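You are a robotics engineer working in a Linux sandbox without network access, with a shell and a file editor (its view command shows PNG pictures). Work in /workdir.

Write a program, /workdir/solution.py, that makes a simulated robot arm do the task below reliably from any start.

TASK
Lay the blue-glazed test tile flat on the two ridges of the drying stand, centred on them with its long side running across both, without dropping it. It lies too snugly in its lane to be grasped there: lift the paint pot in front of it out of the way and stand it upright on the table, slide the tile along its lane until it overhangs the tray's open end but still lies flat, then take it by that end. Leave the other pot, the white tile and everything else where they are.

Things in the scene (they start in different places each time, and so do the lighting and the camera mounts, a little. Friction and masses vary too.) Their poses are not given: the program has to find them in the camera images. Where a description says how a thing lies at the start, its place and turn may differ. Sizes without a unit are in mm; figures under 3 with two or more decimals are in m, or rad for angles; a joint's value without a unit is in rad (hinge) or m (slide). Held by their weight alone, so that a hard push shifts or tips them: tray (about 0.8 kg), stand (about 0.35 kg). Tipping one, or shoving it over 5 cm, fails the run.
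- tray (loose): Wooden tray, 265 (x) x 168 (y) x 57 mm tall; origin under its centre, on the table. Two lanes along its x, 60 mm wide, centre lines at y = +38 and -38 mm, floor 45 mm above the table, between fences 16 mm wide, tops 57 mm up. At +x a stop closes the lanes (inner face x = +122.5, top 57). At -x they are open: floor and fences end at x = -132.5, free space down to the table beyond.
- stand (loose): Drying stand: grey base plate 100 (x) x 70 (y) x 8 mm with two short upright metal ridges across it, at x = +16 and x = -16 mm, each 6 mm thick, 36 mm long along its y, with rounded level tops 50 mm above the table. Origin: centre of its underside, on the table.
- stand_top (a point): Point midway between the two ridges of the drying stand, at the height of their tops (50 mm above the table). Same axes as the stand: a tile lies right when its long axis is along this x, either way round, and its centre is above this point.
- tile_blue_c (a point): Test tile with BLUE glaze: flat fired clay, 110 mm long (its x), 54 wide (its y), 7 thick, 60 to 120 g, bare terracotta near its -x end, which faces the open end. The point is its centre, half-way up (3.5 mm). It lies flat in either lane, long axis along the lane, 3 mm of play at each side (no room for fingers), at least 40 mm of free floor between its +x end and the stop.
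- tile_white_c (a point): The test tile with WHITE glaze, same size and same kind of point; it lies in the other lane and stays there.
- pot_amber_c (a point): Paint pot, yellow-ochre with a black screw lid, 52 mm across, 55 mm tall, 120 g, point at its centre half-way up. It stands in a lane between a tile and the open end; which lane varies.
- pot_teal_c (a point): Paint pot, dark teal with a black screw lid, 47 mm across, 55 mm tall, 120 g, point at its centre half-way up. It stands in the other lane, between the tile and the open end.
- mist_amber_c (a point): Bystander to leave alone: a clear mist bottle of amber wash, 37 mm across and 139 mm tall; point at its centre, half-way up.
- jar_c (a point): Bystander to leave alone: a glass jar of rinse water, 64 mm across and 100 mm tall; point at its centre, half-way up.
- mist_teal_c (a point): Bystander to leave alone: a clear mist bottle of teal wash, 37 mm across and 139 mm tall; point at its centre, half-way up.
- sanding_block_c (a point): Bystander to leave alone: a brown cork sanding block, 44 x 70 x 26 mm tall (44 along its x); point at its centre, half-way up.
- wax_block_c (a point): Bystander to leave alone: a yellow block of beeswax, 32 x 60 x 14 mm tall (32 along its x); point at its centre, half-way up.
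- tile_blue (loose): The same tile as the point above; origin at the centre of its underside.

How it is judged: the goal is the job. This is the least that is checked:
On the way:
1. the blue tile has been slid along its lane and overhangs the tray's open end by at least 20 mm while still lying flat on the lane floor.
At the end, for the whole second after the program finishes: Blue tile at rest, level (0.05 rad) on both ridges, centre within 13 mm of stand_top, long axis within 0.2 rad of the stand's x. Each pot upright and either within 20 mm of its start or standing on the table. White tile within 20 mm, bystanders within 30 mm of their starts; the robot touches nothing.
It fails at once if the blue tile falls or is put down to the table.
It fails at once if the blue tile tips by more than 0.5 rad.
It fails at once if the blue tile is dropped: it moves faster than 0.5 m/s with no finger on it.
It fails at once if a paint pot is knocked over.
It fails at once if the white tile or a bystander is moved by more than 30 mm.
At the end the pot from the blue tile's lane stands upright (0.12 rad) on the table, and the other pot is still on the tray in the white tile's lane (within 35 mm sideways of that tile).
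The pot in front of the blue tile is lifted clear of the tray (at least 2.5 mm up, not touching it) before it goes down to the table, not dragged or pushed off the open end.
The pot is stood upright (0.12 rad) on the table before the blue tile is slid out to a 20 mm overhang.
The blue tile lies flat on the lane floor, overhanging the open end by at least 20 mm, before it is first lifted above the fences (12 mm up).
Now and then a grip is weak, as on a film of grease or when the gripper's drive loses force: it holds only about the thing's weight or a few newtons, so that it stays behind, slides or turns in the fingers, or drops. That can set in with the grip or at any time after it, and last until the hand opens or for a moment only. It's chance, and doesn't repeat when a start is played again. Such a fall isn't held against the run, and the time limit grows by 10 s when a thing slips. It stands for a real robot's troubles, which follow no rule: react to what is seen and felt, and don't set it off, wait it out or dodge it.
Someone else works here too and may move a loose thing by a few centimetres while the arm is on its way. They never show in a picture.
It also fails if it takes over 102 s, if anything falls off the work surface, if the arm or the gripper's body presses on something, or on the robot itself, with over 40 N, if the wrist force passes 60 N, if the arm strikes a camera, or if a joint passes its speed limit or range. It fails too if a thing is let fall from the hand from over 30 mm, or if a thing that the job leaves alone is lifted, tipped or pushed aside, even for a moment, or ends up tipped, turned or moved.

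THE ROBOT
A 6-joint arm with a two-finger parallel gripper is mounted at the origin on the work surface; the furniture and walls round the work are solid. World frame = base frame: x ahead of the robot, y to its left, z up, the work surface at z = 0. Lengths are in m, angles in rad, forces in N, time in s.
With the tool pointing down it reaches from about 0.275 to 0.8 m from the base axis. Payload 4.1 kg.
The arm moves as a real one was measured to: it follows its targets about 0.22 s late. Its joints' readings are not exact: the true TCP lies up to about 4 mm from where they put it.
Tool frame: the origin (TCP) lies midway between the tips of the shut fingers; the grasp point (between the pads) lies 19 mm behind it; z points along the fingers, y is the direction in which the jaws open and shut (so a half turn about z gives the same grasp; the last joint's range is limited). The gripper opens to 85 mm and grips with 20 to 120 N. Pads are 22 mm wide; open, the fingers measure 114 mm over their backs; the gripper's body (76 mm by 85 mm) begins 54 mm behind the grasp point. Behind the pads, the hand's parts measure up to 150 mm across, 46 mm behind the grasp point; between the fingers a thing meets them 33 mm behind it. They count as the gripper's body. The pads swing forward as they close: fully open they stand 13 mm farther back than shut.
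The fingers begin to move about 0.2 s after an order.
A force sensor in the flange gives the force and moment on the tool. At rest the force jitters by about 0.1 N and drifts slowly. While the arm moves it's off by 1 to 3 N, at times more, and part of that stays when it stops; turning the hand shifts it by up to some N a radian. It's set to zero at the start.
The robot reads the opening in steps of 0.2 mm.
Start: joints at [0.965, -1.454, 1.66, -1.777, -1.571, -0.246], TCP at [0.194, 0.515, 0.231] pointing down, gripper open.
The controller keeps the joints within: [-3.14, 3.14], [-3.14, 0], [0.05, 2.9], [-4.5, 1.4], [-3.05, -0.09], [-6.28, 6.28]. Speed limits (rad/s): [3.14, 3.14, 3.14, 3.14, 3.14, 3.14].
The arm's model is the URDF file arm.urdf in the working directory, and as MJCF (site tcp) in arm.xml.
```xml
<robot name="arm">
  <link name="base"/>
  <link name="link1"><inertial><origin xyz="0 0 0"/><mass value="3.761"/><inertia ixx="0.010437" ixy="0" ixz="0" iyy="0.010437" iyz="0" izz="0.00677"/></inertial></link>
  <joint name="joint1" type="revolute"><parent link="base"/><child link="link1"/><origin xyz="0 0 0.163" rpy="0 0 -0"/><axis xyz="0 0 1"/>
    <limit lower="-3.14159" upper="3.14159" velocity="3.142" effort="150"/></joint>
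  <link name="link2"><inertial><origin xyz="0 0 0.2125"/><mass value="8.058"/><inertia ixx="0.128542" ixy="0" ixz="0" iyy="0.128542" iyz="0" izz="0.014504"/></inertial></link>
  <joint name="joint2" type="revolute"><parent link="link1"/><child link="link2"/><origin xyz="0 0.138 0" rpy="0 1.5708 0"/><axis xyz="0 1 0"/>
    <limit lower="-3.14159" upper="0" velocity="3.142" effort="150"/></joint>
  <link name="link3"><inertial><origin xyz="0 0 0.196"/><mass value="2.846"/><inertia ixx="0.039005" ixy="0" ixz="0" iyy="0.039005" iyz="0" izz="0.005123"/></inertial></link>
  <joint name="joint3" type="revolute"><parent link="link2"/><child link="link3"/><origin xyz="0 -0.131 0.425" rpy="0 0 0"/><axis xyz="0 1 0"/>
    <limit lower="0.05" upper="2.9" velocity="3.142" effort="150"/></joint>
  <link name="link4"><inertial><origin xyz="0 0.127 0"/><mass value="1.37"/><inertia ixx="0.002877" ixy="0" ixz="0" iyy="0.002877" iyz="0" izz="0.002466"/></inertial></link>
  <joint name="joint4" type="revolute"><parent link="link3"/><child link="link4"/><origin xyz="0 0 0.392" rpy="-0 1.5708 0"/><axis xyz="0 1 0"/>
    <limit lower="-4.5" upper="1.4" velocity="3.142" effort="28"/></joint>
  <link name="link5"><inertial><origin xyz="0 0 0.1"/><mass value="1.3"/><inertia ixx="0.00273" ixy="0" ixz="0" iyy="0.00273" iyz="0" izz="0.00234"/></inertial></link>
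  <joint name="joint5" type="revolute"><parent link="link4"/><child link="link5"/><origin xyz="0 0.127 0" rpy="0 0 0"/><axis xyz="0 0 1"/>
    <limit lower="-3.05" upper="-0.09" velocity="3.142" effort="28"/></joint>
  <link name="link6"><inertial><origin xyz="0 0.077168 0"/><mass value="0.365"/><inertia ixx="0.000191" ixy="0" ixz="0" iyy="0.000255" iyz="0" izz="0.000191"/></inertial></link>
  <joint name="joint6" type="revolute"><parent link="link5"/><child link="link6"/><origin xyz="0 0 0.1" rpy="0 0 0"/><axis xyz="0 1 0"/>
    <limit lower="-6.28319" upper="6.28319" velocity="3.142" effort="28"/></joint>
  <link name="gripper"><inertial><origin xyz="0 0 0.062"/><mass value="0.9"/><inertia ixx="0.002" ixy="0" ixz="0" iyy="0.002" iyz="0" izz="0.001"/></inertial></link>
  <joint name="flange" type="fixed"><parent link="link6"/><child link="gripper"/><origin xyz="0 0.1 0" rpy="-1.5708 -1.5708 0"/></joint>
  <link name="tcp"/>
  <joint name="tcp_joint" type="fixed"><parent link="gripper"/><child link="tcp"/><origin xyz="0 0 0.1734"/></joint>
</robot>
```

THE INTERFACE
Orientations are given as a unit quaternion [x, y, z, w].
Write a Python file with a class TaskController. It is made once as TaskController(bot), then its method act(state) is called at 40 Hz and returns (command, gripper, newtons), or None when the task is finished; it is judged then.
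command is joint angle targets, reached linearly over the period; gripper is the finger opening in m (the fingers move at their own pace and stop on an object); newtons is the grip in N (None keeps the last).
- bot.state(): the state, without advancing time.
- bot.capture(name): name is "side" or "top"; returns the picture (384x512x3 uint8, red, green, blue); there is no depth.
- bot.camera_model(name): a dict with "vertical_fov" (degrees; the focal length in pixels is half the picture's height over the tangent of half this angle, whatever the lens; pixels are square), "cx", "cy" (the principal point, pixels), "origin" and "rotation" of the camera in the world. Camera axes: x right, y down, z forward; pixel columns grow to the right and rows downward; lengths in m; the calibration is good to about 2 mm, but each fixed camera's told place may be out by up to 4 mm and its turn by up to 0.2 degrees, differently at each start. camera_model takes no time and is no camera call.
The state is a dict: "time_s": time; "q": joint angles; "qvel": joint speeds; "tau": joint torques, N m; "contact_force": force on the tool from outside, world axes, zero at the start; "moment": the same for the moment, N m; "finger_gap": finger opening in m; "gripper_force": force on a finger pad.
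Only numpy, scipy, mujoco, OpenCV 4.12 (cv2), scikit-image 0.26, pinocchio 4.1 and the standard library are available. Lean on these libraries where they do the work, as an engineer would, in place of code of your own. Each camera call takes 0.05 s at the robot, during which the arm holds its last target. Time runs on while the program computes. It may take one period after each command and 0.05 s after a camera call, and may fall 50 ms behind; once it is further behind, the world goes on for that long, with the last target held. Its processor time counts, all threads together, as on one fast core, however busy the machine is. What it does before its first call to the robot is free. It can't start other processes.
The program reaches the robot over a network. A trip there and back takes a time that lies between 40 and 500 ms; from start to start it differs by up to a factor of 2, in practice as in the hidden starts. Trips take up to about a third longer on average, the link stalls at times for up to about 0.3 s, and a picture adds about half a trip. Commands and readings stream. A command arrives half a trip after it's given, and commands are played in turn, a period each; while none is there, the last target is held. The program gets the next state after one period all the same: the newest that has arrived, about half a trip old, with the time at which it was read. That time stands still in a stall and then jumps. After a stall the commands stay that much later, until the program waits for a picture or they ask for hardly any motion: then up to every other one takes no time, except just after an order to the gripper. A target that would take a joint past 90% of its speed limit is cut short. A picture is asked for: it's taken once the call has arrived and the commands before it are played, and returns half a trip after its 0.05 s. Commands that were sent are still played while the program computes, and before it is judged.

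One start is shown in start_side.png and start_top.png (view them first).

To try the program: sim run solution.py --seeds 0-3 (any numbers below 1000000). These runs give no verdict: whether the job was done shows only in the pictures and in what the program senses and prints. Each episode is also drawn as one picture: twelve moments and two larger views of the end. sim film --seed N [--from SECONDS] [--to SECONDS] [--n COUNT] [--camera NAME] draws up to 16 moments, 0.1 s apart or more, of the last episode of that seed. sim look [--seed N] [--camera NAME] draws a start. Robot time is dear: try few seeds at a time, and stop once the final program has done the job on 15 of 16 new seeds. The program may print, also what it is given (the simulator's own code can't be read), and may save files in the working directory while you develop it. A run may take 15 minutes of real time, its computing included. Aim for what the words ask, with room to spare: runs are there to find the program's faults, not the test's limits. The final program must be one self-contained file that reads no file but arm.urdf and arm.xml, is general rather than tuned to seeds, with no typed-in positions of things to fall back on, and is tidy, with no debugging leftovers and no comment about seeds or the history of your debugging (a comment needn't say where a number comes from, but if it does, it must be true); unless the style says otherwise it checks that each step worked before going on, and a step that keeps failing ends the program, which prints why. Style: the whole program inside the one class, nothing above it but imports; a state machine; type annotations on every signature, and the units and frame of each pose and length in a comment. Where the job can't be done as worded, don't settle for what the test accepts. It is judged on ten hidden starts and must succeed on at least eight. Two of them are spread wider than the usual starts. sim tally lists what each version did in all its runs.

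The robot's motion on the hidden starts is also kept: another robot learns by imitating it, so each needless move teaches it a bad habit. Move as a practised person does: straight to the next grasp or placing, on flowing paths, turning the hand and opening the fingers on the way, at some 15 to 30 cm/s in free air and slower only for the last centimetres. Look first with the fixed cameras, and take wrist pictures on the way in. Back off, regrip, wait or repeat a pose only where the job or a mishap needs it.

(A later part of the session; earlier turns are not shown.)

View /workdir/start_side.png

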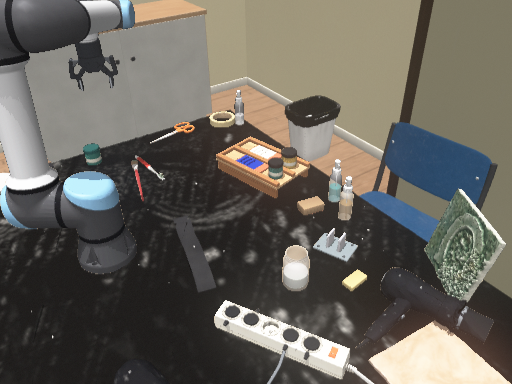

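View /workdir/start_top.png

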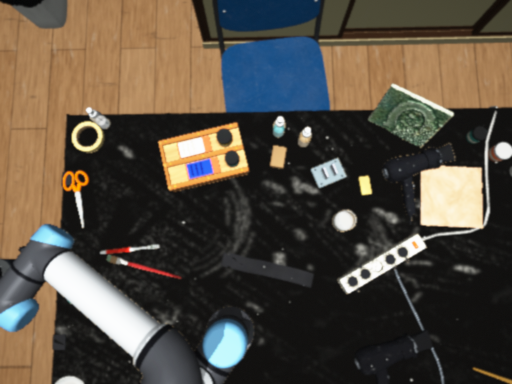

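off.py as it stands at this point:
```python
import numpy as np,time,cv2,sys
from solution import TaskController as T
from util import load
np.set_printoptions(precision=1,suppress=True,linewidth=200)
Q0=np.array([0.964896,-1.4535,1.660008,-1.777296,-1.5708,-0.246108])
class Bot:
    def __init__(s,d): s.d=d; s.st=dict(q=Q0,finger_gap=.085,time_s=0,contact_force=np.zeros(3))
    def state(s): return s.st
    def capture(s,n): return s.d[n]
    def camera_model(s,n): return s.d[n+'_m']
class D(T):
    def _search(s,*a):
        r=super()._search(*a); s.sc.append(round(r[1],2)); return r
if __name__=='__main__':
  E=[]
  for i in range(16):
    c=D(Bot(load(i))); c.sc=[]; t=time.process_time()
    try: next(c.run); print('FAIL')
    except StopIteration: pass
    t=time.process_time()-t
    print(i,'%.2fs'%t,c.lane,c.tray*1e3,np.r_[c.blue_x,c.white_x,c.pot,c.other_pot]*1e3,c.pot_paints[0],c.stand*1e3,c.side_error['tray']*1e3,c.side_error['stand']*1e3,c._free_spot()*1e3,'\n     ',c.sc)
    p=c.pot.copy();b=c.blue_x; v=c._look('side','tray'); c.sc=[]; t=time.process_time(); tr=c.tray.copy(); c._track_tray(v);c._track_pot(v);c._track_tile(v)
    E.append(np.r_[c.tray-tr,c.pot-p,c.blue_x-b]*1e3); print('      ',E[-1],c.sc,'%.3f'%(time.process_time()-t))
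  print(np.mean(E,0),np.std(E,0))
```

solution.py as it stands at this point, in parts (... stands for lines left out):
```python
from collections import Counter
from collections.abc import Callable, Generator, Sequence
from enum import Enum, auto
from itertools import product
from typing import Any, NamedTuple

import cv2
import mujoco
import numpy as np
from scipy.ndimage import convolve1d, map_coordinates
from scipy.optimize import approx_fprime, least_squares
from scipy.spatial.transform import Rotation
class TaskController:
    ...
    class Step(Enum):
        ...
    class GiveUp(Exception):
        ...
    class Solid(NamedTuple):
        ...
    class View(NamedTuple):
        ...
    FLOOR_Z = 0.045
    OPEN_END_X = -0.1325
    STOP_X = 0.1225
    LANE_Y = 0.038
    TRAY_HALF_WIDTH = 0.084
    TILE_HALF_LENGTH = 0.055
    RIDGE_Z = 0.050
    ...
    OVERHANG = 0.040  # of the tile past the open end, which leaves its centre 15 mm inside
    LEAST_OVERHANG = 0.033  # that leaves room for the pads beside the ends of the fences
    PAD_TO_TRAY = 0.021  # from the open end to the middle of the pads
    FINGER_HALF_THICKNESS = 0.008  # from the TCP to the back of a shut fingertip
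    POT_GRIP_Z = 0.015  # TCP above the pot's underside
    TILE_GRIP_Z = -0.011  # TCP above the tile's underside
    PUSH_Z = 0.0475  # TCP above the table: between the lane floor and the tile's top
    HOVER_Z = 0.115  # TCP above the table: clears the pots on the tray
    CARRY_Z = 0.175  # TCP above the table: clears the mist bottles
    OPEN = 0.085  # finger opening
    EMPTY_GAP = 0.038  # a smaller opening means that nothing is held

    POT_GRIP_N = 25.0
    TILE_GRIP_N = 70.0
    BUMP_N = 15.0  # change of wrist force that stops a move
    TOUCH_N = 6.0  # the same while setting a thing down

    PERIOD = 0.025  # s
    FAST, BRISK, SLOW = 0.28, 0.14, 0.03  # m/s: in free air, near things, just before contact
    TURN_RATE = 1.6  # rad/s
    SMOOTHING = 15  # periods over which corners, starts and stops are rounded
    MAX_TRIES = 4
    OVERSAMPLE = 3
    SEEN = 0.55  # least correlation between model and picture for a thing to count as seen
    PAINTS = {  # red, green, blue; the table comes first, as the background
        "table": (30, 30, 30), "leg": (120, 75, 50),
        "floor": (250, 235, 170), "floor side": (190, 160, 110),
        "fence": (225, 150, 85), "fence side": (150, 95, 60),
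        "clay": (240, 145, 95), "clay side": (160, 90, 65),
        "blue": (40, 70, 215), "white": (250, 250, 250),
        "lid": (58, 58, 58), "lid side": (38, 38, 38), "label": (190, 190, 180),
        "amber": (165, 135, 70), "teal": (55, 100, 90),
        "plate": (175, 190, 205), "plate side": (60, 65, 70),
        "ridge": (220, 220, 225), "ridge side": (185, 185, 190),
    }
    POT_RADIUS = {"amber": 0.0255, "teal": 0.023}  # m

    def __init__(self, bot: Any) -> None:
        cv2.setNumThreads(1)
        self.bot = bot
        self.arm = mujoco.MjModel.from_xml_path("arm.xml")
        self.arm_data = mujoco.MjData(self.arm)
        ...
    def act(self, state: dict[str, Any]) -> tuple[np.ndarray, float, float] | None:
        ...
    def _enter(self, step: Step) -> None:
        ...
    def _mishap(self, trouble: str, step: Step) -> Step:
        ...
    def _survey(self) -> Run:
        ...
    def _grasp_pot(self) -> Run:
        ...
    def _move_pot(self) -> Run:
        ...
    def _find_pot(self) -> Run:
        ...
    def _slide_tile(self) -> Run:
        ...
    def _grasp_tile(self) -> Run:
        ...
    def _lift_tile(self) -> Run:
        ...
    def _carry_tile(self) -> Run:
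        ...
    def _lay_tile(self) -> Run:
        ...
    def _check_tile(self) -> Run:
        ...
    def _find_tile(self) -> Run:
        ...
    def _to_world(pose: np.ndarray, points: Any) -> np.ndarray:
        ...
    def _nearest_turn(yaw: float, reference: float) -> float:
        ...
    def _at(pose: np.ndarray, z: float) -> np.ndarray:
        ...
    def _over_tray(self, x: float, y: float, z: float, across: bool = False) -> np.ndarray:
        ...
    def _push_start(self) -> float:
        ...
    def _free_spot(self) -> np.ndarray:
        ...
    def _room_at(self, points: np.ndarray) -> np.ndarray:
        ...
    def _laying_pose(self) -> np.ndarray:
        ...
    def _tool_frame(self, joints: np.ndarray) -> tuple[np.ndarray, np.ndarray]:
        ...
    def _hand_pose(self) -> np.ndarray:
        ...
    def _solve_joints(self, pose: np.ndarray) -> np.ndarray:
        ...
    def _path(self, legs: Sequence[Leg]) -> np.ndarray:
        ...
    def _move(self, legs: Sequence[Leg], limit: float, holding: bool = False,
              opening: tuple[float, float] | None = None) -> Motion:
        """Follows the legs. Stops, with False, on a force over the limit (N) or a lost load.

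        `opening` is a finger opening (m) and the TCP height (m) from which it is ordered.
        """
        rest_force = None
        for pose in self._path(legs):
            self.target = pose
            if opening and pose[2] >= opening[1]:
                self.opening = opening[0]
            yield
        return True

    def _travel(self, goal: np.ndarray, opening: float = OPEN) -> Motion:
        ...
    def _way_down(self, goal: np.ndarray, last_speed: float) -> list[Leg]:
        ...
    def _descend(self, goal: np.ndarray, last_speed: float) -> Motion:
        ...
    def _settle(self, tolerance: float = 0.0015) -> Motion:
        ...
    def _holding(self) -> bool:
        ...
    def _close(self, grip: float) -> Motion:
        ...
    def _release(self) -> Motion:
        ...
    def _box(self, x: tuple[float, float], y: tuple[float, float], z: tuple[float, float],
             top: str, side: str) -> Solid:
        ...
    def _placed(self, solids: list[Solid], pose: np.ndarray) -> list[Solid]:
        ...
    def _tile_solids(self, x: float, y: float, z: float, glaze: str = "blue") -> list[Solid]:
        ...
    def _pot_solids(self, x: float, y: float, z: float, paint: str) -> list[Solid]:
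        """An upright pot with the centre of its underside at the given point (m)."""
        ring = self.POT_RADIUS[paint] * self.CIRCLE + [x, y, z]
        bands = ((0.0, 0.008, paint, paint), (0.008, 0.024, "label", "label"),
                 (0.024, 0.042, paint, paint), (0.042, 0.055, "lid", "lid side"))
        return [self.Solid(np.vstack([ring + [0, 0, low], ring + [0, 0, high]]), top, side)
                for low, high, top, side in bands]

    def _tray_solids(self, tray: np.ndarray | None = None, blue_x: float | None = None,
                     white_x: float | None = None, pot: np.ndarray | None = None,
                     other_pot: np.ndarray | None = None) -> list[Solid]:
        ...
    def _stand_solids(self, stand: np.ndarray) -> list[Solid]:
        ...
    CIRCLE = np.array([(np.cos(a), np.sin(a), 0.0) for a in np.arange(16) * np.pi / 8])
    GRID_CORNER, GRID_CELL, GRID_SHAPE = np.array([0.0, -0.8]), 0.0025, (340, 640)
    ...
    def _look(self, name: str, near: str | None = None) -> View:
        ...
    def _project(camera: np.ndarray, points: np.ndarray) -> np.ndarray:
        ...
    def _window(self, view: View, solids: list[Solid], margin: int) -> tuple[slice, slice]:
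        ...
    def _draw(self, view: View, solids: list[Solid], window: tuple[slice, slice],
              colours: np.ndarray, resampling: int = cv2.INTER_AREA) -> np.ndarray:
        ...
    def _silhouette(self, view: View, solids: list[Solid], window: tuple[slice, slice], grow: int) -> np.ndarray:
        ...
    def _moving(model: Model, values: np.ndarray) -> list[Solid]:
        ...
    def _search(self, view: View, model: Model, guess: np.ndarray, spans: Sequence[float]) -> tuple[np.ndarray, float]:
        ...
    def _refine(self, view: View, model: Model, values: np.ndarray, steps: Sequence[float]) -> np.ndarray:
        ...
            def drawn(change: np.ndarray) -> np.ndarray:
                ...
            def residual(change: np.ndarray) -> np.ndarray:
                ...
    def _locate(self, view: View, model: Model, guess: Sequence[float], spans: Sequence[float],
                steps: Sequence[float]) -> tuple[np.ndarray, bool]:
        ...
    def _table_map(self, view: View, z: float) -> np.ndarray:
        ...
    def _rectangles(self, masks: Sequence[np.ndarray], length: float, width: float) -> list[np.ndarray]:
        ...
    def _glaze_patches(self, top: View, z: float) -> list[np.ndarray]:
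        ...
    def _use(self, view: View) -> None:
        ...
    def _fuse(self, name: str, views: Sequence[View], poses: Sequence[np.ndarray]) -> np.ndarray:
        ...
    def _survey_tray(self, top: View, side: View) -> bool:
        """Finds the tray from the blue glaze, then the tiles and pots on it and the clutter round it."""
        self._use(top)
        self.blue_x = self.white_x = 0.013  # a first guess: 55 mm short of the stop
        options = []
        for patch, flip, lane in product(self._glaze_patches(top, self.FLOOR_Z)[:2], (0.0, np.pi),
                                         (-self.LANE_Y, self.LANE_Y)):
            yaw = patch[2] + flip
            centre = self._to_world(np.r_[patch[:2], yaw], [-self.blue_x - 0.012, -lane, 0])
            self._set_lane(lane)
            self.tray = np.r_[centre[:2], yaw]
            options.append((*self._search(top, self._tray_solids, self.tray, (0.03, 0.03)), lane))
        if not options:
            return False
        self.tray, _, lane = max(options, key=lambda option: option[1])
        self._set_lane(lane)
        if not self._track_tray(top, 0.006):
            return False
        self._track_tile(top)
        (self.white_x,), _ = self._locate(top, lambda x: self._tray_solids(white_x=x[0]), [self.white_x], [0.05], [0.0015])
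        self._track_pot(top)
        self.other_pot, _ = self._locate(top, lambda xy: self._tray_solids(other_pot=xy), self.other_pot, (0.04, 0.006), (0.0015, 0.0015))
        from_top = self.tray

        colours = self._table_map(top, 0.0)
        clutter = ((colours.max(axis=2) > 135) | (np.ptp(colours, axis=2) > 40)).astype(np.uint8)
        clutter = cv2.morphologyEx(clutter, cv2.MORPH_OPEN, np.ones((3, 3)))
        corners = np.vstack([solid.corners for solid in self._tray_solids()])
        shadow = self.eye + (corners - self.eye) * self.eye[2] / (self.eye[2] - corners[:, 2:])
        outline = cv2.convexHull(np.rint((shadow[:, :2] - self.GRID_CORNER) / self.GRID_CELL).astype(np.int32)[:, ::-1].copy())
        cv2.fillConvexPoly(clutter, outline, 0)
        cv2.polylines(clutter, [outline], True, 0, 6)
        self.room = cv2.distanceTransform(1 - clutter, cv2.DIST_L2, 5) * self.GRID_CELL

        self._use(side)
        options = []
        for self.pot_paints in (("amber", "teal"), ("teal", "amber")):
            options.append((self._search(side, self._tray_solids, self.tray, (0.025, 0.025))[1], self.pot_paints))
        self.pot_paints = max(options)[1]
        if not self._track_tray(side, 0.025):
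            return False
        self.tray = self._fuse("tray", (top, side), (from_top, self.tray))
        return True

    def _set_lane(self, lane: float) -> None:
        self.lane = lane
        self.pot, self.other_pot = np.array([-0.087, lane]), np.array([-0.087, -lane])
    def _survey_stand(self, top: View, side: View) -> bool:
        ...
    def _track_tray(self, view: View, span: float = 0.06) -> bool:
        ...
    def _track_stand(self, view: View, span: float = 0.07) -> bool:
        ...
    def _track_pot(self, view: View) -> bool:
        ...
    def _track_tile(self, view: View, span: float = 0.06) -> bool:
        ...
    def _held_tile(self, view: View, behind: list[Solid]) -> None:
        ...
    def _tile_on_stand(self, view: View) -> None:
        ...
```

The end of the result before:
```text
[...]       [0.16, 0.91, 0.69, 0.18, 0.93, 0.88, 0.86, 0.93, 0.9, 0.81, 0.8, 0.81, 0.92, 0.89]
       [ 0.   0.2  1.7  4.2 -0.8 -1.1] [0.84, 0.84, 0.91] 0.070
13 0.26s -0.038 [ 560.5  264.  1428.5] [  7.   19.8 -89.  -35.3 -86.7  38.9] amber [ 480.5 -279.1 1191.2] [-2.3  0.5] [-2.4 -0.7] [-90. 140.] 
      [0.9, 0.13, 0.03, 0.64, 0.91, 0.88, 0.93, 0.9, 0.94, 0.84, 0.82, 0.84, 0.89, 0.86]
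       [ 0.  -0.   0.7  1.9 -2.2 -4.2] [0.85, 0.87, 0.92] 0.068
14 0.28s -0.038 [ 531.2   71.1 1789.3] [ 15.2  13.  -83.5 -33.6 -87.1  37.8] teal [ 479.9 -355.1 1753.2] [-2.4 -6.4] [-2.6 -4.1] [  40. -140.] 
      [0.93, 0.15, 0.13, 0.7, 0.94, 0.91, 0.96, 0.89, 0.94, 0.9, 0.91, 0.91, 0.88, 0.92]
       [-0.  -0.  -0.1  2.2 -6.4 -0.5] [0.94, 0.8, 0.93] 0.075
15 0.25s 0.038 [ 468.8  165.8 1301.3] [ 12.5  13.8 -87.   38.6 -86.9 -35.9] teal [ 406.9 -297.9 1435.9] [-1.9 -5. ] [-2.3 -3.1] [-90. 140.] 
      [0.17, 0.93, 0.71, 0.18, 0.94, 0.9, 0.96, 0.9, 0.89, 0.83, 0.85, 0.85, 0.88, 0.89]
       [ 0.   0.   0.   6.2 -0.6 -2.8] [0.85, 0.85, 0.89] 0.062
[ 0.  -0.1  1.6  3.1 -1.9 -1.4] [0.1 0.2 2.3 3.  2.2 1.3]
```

```bash
cd /workdir; cat > t2.py <<'E'
from off import *
acc={'amber':[],'teal':[]}; tl=[]
for i in range(16):
    c=D(Bot(load(i))); c.sc=[]
    try: next(c.run)
    except StopIteration: pass
    v=c._look('side','tray')
    for xy,p in zip((c.pot,c.other_pot),c.pot_paints):
        w=c._to_world(c.tray,[*xy,.045]); d=(c.eye-w)[:2]; d/=np.linalg.norm(d); d=np.r_[d,0]; l=np.cross([0,0,1],d)
        Z,U=np.meshgrid(np.arange(.09,-.02,-.00025),np.arange(-.035,.035,.00025),indexing='ij')
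        P=w+d*.024+U[...,None]*l+Z[...,None]*[0,0,1]
        acc[p].append(cv2.remap(v.image,c._project(v.camera,P).astype('f4'),None,cv2.INTER_LINEAR))
    cam=v.camera; r=[]
    for p in ('amber','teal'):
        pass
    if i==1:
        mod={}
        full=c._draw(v,c._tray_solids(),(slice(0,384),slice(0,512)),c.palette)
        for xy,p in zip((c.pot,c.other_pot),c.pot_paints):
            w=c._to_world(c.tray,[*xy,.045]); d=(c.eye-w)[:2]; d/=np.linalg.norm(d); d=np.r_[d,0]; l=np.cross([0,0,1],d)
            P=w+d*.024+U[...,None]*l+Z[...,None]*[0,0,1]
            mod[p]=cv2.remap(full,c._project(v.camera,P).astype('f4'),None,cv2.INTER_LINEAR)
im=np.hstack([x for p in acc for x in (np.mean(acc[p],0).astype('u1'),mod[p])])
im=cv2.resize(im,None,fx=1.6,fy=1.6)
for z in range(-20,90,10): y=int((90-z)*4*1.6); cv2.line(im,(0,y),(2000,y),(255,0,0),1); cv2.putText(im,str(z),(0,y),0,.5,(0,255,0))
cv2.imwrite('a.png',im[...,::-1])
for p in acc: print(p,np.mean(acc[p],0)[::16,140].astype(int).tolist())
E
python t2.py
```

View /workdir/a.png

```text
amber [[146, 124, 120], [160, 135, 126], [144, 122, 110], [94, 86, 81], [77, 74, 73], [76, 74, 73], [76, 73, 73], [76, 73, 73], [75, 72, 71], [63, 60, 58], [52, 48, 47], [58, 52, 46], [114, 96, 63], [152, 126, 76], [164, 136, 81], [166, 138, 83], [173, 156, 120], [180, 175, 160], [178, 174, 163], [168, 157, 133], [157, 134, 90], [147, 123, 77], [185, 153, 111], [229, 196, 148], [239, 209, 163], [230, 200, 157], [208, 181, 141], [180, 150, 114]]
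teal [[147, 131, 148], [149, 132, 145], [128, 112, 113], [88, 82, 80], [77, 74, 73], [77, 74, 73], [76, 73, 73], [75, 72, 71], [67, 65, 64], [57, 53, 52], [52, 49, 47], [54, 59, 56], [64, 91, 85], [67, 100, 94], [68, 101, 95], [86, 114, 107], [153, 158, 149], [177, 174, 163], [160, 161, 150], [108, 123, 115], [72, 97, 91], [111, 112, 93], [204, 177, 135], [237, 206, 157], [237, 205, 158], [228, 198, 154], [213, 185, 143], [191, 162, 125]]
```

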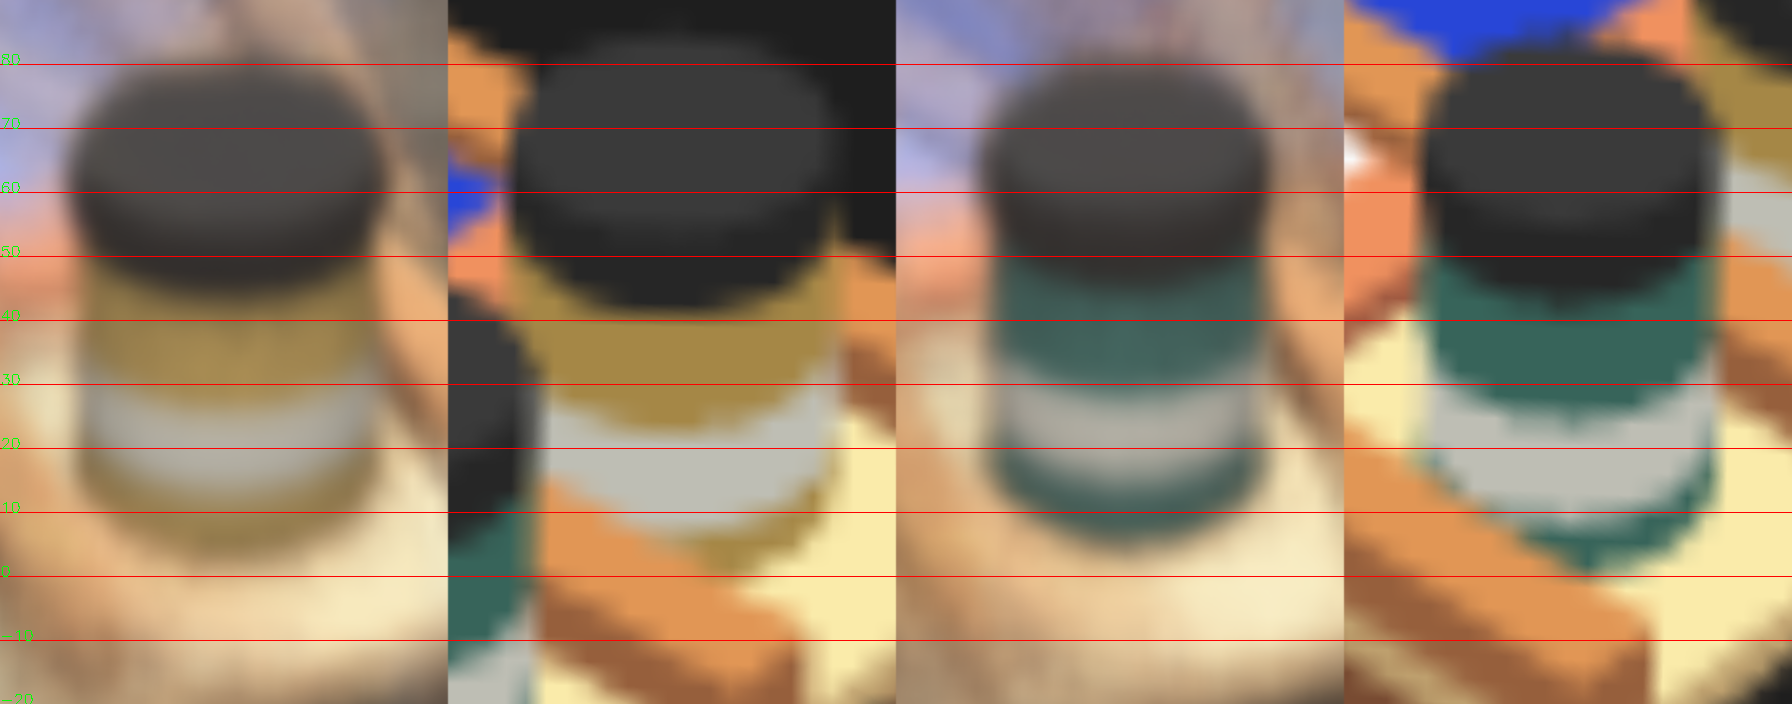

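```bash
cd /workdir; python - <<'E'
s=open('solution.py').read()
def rep(a,b):
    global s
    assert s.count(a)==1,a
    s=s.replace(a,b)
rep('''        ring = self.POT_RADIUS[paint] * self.CIRCLE + [x, y, z]
        bands = ((0.0, 0.008, paint, paint), (0.008, 0.024, "label", "label"),
                 (0.024, 0.042, paint, paint), (0.042, 0.055, "lid", "lid side"))
        return [self.Solid(np.vstack([ring + [0, 0, low], ring + [0, 0, high]]), top, side)
                for low, high, top, side in bands]
''','''        lid = self.POT_RADIUS[paint] * self.CIRCLE + [x, y, z]
        body = (self.POT_RADIUS[paint] - 0.001) * self.CIRCLE + [x, y, z]
        bands = ((body, 0.001, 0.011, paint, paint), (body, 0.011, 0.026, "label", "label"),
                 (body, 0.026, 0.044, paint, paint), (lid, 0.044, 0.054, "lid", "lid side"))
        return [self.Solid(np.vstack([ring + [0, 0, low], ring + [0, 0, high]]), top, side)
                for ring, low, high, top, side in bands]
''')
rep('{"amber": 0.0255, "teal": 0.023}','{"amber": 0.0245, "teal": 0.022}')
rep('''        rest_force = None
        for pose in self._path(legs):
            self.target = pose
            if opening and pose[2] >= opening[1]:
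                self.opening = opening[0]
            yield
        return True
''','''        forces = deque([self.state["contact_force"]], maxlen=round(0.5 / self.PERIOD))
        for pose in self._path(legs):
            self.target = pose
            if opening and pose[2] >= opening[1]:
                self.opening = opening[0]
            yield
            change = self.state["contact_force"] - np.array(forces)
            forces.append(self.state["contact_force"])
            bumped = change[:, 2].max() > limit or np.linalg.norm(change[0, :2]) > self.BUMP_N
            if bumped or (holding and not self._holding()):
                yield from self._halt(bumped)
                return False
        return True

    def _halt(self, back: bool) -> Generator[None, None, None]:
        """Stops the arm; with `back`, where it was last reported to be, which eases a contact."""
        goal = self._hand_pose() if back else self.target.copy()
        goal[3] = self._nearest_turn(goal[3], self.target[3])
        for self.target in np.linspace(self.target, goal, 4)[1:]:
            yield
''')
rep('import Counter','import Counter, deque')
rep('''        options = []
        for self.pot_paints in (("amber", "teal"), ("teal", "amber")):
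            options.append((self._search(side, self._tray_solids, self.tray, (0.025, 0.025))[1], self.pot_paints))
        self.pot_paints = max(options)[1]
        if not self._track_tray(side, 0.025):
            return False
''','''        if not self._track_tray(side, 0.025):
            return False
        redness = []
        for pot in (self.pot, self.other_pot):
            pixel = self._project(side.camera, self._to_world(self.tray, [*pot, self.FLOOR_Z + 0.022]))
            redness.append(cv2.getRectSubPix(side.image, (7, 5), pixel.tolist()).mean(axis=(0, 1)) @ [1, 0, -1])
        self.pot_paints = ("amber", "teal") if redness[0] > redness[1] else ("teal", "amber")
''')
rep('POT_GRIP_N = 25.0','POT_GRIP_N = 20.0')
open('solution.py','w').write(s)
E
OMP_NUM_THREADS=1 python off.py | grep -v '^      \[0'
cat > devtail.py <<'E'

import pickle as _pk, time as _t, os as _os, copy as _cp
_Base=TaskController
class TaskController(_Base):
    def __init__(s,bot):
        s._log=[]; s._looks=[]; s._sc=[]; s._name='logs/%d_%d.pkl'%(_t.time()*1000,np.random.default_rng().integers(1e6)); print('LOG',s._name); s._saved=0
        super().__init__(bot)
    def _vars(s): return {k:_cp.deepcopy(v) for k,v in s.__dict__.items() if isinstance(v,(np.ndarray,float,bool,tuple,dict,int)) and k not in('room',) and k[0]!='_'}
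    def _look(s,name,near=None):
        bot=s.bot
        v=super()._look(name,near)
        s._looks.append(dict(name=name,near=near,step=s.step.name,image=v.image,model=bot.camera_model(name),vars=s._vars())); return v
    def _search(s,*a):
        r=super()._search(*a); s._sc.append(round(r[1],2)); return r
    def _enter(s,step):
        f=lambda a:np.round(np.array(a)*1e3,1).tolist()
        print('%.1f %s done: tray'%(s.state['time_s'],s.step.name),f(s.tray),'blue',f(s.blue_x),'pot',f(s.pot),'stand',f(s.stand),s._sc if s.step.name!='SURVEY' else s.lane,'gap %.1f F %.0f'%(s.state['finger_gap']*1e3,s.state['gripper_force'])); s._sc=[]
        super()._enter(step)
    def _save(s):
        _os.makedirs('logs',exist_ok=True); _pk.dump((s._log,s._looks),open(s._name,'wb'))
    def _hook(s,r): return r
    def act(s,st):
        r=super().act(st)
        s._log.append((st['time_s'],s.step.name,s.target.copy(),st,s.opening))
        if r is None or len(s._looks)>s._saved+100: s._save()
        return s._hook(r) if r else r
E
cat > dev.sh <<'E'
#!/bin/bash
# dev.sh seeds [extra.py]
cat solution.py devtail.py $2 > dev.py
sim run dev.py --seeds $1 > out.txt; cat out.txt
python - <<'P'
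import re,os
seed=None
for l in open('out.txt'):
    m=re.match(r'seed (\d+):',l)
    if m: seed=m.group(1)
    m=re.search(r'LOG (\S+)',l)
    if m and os.path.exists(m.group(1)): os.rename(m.group(1),f'logs/s{seed}.pkl')
P
E
chmod +x dev.sh; ./dev.sh 8-11
```

```text
0 0.27s 0.038 [ 440.1  248.1 1275.9] [ 13.1  18.4 -86.2  38.1 -90.8 -39.2] teal [ 460.7 -162.5 1759.7] [-5.1 -2.8] [-4.9 -2.4] [ -90. -140.] 
       [ 0.2 -0.2  0.8  3.6 -0.4 -0.9] [0.84, 0.87, 0.92] 0.061
1 0.26s -0.038 [ 457.   136.1 1839.4] [ 11.7  14.8 -81.  -36.  -87.6  39.3] amber [ 433.1 -436.4 1499.6] [ 1.1 -7.3] [ 0.1 -4.2] [ -80. -140.] 
       [-0.  -0.  -0.  -0.  -1.6 -1.1] [0.95, 0.92, 0.92] 0.071
2 0.25s -0.038 [ 422.4   61.9 1323.2] [ 13.   10.2 -87.4 -37.8 -80.9  38.2] amber [ 437.4 -360.2 1215.8] [-0.1  4.5] [-0.4  1.5] [ -90. -140.] 
       [-0.  -0.1  2.4  0.   0.   0. ] [0.85, 0.87, 0.92] 0.067
3 0.27s 0.038 [ 589.3  134.3 1614.4] [ 18.1  13.5 -87.2  38.3 -90.  -36.1] amber [ 552.7 -399.1 1308. ] [-1.4 -2.6] [-0.8  0.2] [-90. 140.] 
       [ 0.3  0.1  1.9 -0.1  0.8 -0.1] [0.84, 0.89, 0.91] 0.073
4 0.25s -0.038 [ 443.8  290.7 1315. ] [ 12.6  19.1 -84.6 -36.1 -82.5  38.3] amber [ 415.9 -349.2 1307. ] [ 0.4 -1.1] [ 0.1 -2.3] [ -80. -140.] 
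       [ 0.1 -0.3  1.5 -0.2  0.1 -1.8] [0.82, 0.87, 0.9] 0.061
5 0.25s 0.038 [ 485.3  279.3 1442.9] [  7.7  12.7 -87.4  39.6 -83.  -38. ] teal [ 390.  -347.3 1210.6] [1.1 6.1] [0. 0.] [-90. 140.] 
       [ 0.4 -0.7  1.5  0.7 -0.5 -1.6] [0.86, 0.9, 0.91] 0.073
6 0.25s 0.038 [ 510.   234.5 1501.7] [ 17.    6.  -90.9  40.2 -84.6 -36.3] amber [ 541.3 -326.2 1437.7] [3.7 4.6] [1.5 2.3] [-90. 140.] 
       [ 0.  -0.  -0.3  0.1 -0.4  0. ] [0.92, 0.93, 0.93] 0.070
7 0.26s 0.038 [ 561.1  126.2 1401.9] [ 17.   10.3 -81.2  40.7 -87.  -38. ] teal [ 512.  -237.7 1841.4] [-2.9  0.2] [-3.7 -0.7] [-80. 140.] 
       [ 0.3 -0.4  4.7  1.  -0.9 -0.1] [0.88, 0.88, 0.92] 0.080
8 0.26s -0.038 [ 508.3  181.8 1743.8] [  9.3   8.4 -81.5 -34.7 -86.8  38.4] teal [ 540.7 -309.  1462.6] [-1.  -6.1] [ 0.1 -3. ] [ -80. -140.] 
       [-0.   0.2  2.2  2.1 -4.3 -0.9] [0.92, 0.82, 0.91] 0.083
9 0.25s -0.038 [ 576.7  193.2 1735.5] [  7.5   7.2 -86.  -34.5 -86.9  42. ] amber [ 546.9 -233.  1912.3] [-6.9  0.6] [-6.2 -1.3] [-90. 140.] 
       [ 0.3  0.4  5.3 -1.3 -0.9 -2.7] [0.86, 0.62, 0.9] 0.077
10 0.25s 0.038 [ 589.5   71.3 1358.4] [ 12.9  14.9 -89.   42.  -87.1 -36.1] teal [ 548.7 -337.3 1849.2] [-0.1  2.7] [-1.2  0.7] [-90. 140.] 
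       [ 0.3  0.6  1.8  1.  -2.3 -0.6] [0.88, 0.89, 0.94] 0.072
11 0.24s 0.038 [ 422.6  309.7 1288.9] [ 18.7  14.7 -87.9  38.6 -80.5 -38.5] teal [ 366.4 -242.7 1274.7] [4.8 6. ] [4.4 2.9] [ -90. -140.] 
       [ 0.2  0.3 -1.1  5.6 -0.4 -0.1] [0.79, 0.87, 0.93] 0.058
12 0.25s 0.038 [ 522.3  251.8 1376.3] [ 19.    6.8 -87.   39.6 -83.9 -34.9] amber [ 488.8 -337.8 1271.4] [-4.4 -1.8] [-2.9 -1.2] [-90. 140.] 
       [ 0.1  0.8  6.6  1.2 -0.1 -0.7] [0.86, 0.91, 0.91] 0.070
13 0.24s -0.038 [ 560.5  263.9 1427.1] [  7.   19.7 -88.4 -35.6 -86.1  38.3] amber [ 480.5 -279.1 1191.2] [-2.8 -0.5] [-2.4 -0.7] [-90. 140.] 
       [ 0.   0.   0.   0.1 -0.6 -1.7] [0.88, 0.9, 0.93] 0.057
14 0.24s -0.038 [ 531.2   71.2 1789.6] [ 15.1  13.  -83.8 -33.8 -87.   37.8] teal [ 479.9 -355.1 1753.2] [-2.3 -6.2] [-2.6 -4.1] [  40. -140.] 
       [ 0.   0.   0.  -0.8 -2.7 -0.6] [0.94, 0.87, 0.93] 0.066
15 0.27s 0.038 [ 468.6  165.7 1301.2] [ 13.   13.8 -87.1  39.4 -86.6 -34.7] teal [ 406.9 -297.9 1435.9] [-2.5 -5.2] [-2.3 -3.1] [-90. 140.] 
       [ 0.4 -0.3  0.3  2.8 -0.9 -1.6] [0.87, 0.87, 0.9] 0.070
[ 0.2  0.   1.7  1.  -0.9 -0.9] [0.1 0.4 2.1 1.7 1.2 0.8]
seed 8: ran (23.84 s, 0.43 s of it while the program computed)
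  peaks (forces smoothed over 0.04 s; joint_speed as a share of its limit): {'wrist_N': 7.01, 'joint_speed': 0.56}
  printed:
    LOG logs/1799221985550_613556.pkl
    0.4 SURVEY done: tray [508.3, 181.9, 1744.2] blue 9.0 pot [-81.5, -34.7] stand [540.4, -309.0, 1463.7] -0.038 gap 85.4 F 0
    5.0 GRASP_POT done: tray [508.3, 181.9, 1744.2] blue 9.0 pot [-78.8, -38.9] stand [540.4, -309.0, 1463.7] [0.89, 0.77] gap 45.2 F 20
    7.5 MOVE_POT done: tray [508.3, 181.9, 1744.2] blue 9.0 pot [-80.0, -140.0] stand [540.4, -309.0, 1463.7] [] gap 53.2 F 0
    11.5 SLIDE_TILE done: tray [508.0, 181.7, 1745.1] blue -117.5 pot [-80.0, -140.0] stand [540.4, -309.0, 1463.7] [0.83, 0.79] gap -0.0 F 0
    15.1 GRASP_TILE done: tray [508.2, 181.6, 1746.8] blue -118.2 pot [-80.0, -140.0] stand [540.4, -309.0, 1463.7] [0.91, 0.87] gap 52.4 F 59
    16.1 LIFT_TILE done: tray [508.2, 181.6, 1746.8] blue -118.2 pot [-80.0, -140.0] stand [540.4, -309.0, 1463.7] [] gap 52.2 F 73
    18.6 CARRY_TILE done: tray [508.2, 181.6, 1746.8] blue -118.2 pot [-80.0, -140.0] stand [540.4, -309.0, 1463.7] [] gap 52.2 F 73
    21.2 LAY_TILE done: tray [508.2, 181.6, 1746.8] blue -118.2 pot [-80.0, -140.0] stand [540.1, -309.1, 1460.5] [0.7] gap 55.6 F 0
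    22.5 CHECK_TILE done: tray [508.2, 181.6, 1746.8] blue -118.2 pot [-80.0, -140.0] stand [540.1, -309.1, 1460.5] [] gap 85.0 F 0
seed 9: ran (23.66 s, 0.47 s of it while the program computed)
  peaks (forces smoothed over 0.04 s; joint_speed as a share of its limit): {'wrist_N': 5.74, 'joint_speed': 0.55}
  printed:
    LOG logs/1799221985505_984206.pkl
    0.3 SURVEY done: tray [576.7, 193.3, 1736.2] blue 7.7 pot [-85.8, -34.7] stand [546.8, -233.0, 1911.9] -0.038 gap 85.4 F 0
    4.7 GRASP_POT done: tray [576.9, 193.3, 1743.1] blue 7.7 pot [-86.6, -35.5] stand [546.8, -233.0, 1911.9] [0.83, 0.63] gap 49.2 F 20
    7.9 MOVE_POT done: tray [576.9, 193.3, 1743.1] blue 7.7 pot [-90.0, 140.0] stand [546.8, -233.0, 1911.9] [] gap 56.2 F 0
    12.1 SLIDE_TILE done: tray [576.6, 193.4, 1744.2] blue -117.5 pot [-90.0, 140.0] stand [546.8, -233.0, 1911.9] [0.84, 0.9] gap -0.0 F 0
    15.5 GRASP_TILE done: tray [576.9, 193.4, 1748.0] blue -116.5 pot [-90.0, 140.0] stand [546.8, -233.0, 1911.9] [0.85, 0.81] gap 52.4 F 57
    16.4 LIFT_TILE done: tray [576.9, 193.4, 1748.0] blue -116.5 pot [-90.0, 140.0] stand [546.8, -233.0, 1911.9] [] gap 52.2 F 73
    18.8 CARRY_TILE done: tray [576.9, 193.4, 1748.0] blue -116.5 pot [-90.0, 140.0] stand [546.8, -233.0, 1911.9] [] gap 52.2 F 73
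    21.0 LAY_TILE done: tray [576.9, 193.4, 1748.0] blue -116.5 pot [-90.0, 140.0] stand [546.1, -233.0, 1909.8] [0.85] gap 65.2 F 0
    22.3 CHECK_TILE done: tray [576.9, 193.4, 1748.0] blue -116.5 pot [-90.0, 140.0] stand [546.1, -233.0, 1909.8] [] gap 85.0 F 0
seed 10: ran (23.79 s, 0.42 s of it while the program computed)
  peaks (forces smoothed over 0.04 s; joint_speed as a share of its limit): {'wrist_N': 17.33, 'joint_speed': 0.57}
  printed:
    LOG logs/1799221985492_355239.pkl
    0.4 SURVEY done: tray [589.5, 71.3, 1358.5] blue 13.0 pot [-88.9, 42.1] stand [548.8, -337.2, 1847.9] 0.038 gap 85.4 F 0
    5.2 GRASP_POT done: tray [589.5, 71.1, 1357.9] blue 13.0 pot [-88.4, 40.7] stand [548.8, -337.2, 1847.9] [0.71, 0.85] gap 45.2 F 20
    7.7 MOVE_POT done: tray [589.5, 71.1, 1357.9] blue 13.0 pot [-90.0, 140.0] stand [548.8, -337.2, 1847.9] [] gap 48.6 F 0
    11.8 SLIDE_TILE done: tray [589.5, 71.1, 1357.9] blue -117.5 pot [-90.0, 140.0] stand [548.8, -337.2, 1847.9] [0.84, 0.76] gap -0.0 F 0
    15.4 GRASP_TILE done: tray [589.4, 72.2, 1355.2] blue -114.1 pot [-90.0, 140.0] stand [548.8, -337.2, 1847.9] [0.64, 0.8] gap 52.2 F 72
    16.4 LIFT_TILE done: tray [589.4, 72.2, 1355.2] blue -114.1 pot [-90.0, 140.0] stand [548.8, -337.2, 1847.9] [] gap 52.2 F 73
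    18.8 CARRY_TILE done: tray [589.4, 72.2, 1355.2] blue -114.1 pot [-90.0, 140.0] stand [548.8, -337.2, 1847.9] [] gap 52.0 F 75
    21.2 LAY_TILE done: tray [589.4, 72.2, 1355.2] blue -114.1 pot [-90.0, 140.0] stand [548.4, -337.2, 1855.3] [0.76] gap 55.4 F 0
    22.4 CHECK_TILE done: tray [589.4, 72.2, 1355.2] blue -114.1 pot [-90.0, 140.0] stand [548.4, -337.2, 1855.3] [] gap 85.0 F 0
seed 11: ran (24.31 s, 0.39 s of it while the program computed)
  peaks (forces smoothed over 0.04 s; joint_speed as a share of its limit): {'wrist_N': 11.45, 'joint_speed': 0.61}
  printed:
    LOG logs/1799221985500_206526.pkl
    0.4 SURVEY done: tray [422.6, 309.7, 1288.8] blue 19.0 pot [-87.4, 38.4] stand [366.4, -242.7, 1274.3] 0.038 gap 85.4 F 0
    4.1 GRASP_POT done: tray [422.7, 309.8, 1287.7] blue 19.0 pot [-81.8, 38.3] stand [366.4, -242.7, 1274.3] [0.76, 0.84] gap 45.2 F 22
    7.4 MOVE_POT done: tray [422.7, 309.8, 1287.7] blue 19.0 pot [-80.0, -140.0] stand [366.4, -242.7, 1274.3] [] gap 48.6 F 0
    11.7 SLIDE_TILE done: tray [422.3, 309.9, 1289.7] blue -117.5 pot [-80.0, -140.0] stand [366.4, -242.7, 1274.3] [0.81, 0.86] gap -0.0 F 0
    15.3 GRASP_TILE done: tray [422.1, 309.6, 1290.1] blue -116.7 pot [-80.0, -140.0] stand [366.4, -242.7, 1274.3] [0.66, 0.91] gap 52.2 F 70
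    16.3 LIFT_TILE done: tray [422.1, 309.6, 1290.1] blue -116.7 pot [-80.0, -140.0] stand [366.4, -242.7, 1274.3] [] gap 52.2 F 72
    19.2 CARRY_TILE done: tray [422.1, 309.6, 1290.1] blue -116.7 pot [-80.0, -140.0] stand [366.4, -242.7, 1274.3] [] gap 52.2 F 72
    21.6 LAY_TILE done: tray [422.1, 309.6, 1290.1] blue -116.7 pot [-80.0, -140.0] stand [366.3, -243.1, 1270.5] [0.86] gap 55.8 F 0
    22.9 CHECK_TILE done: tray [422.1, 309.6, 1290.1] blue -116.7 pot [-80.0, -140.0] stand [366.3, -243.1, 1270.5] [] gap 85.0 F 0
seed 8 drawn, picture: /workdir/pics/film_37_8.png
seed 9 drawn, picture: /workdir/pics/film_37_9.png
seed 10 drawn, picture: /workdir/pics/film_37_10.png
seed 11 drawn, picture: /workdir/pics/film_37_11.png
4 run
```

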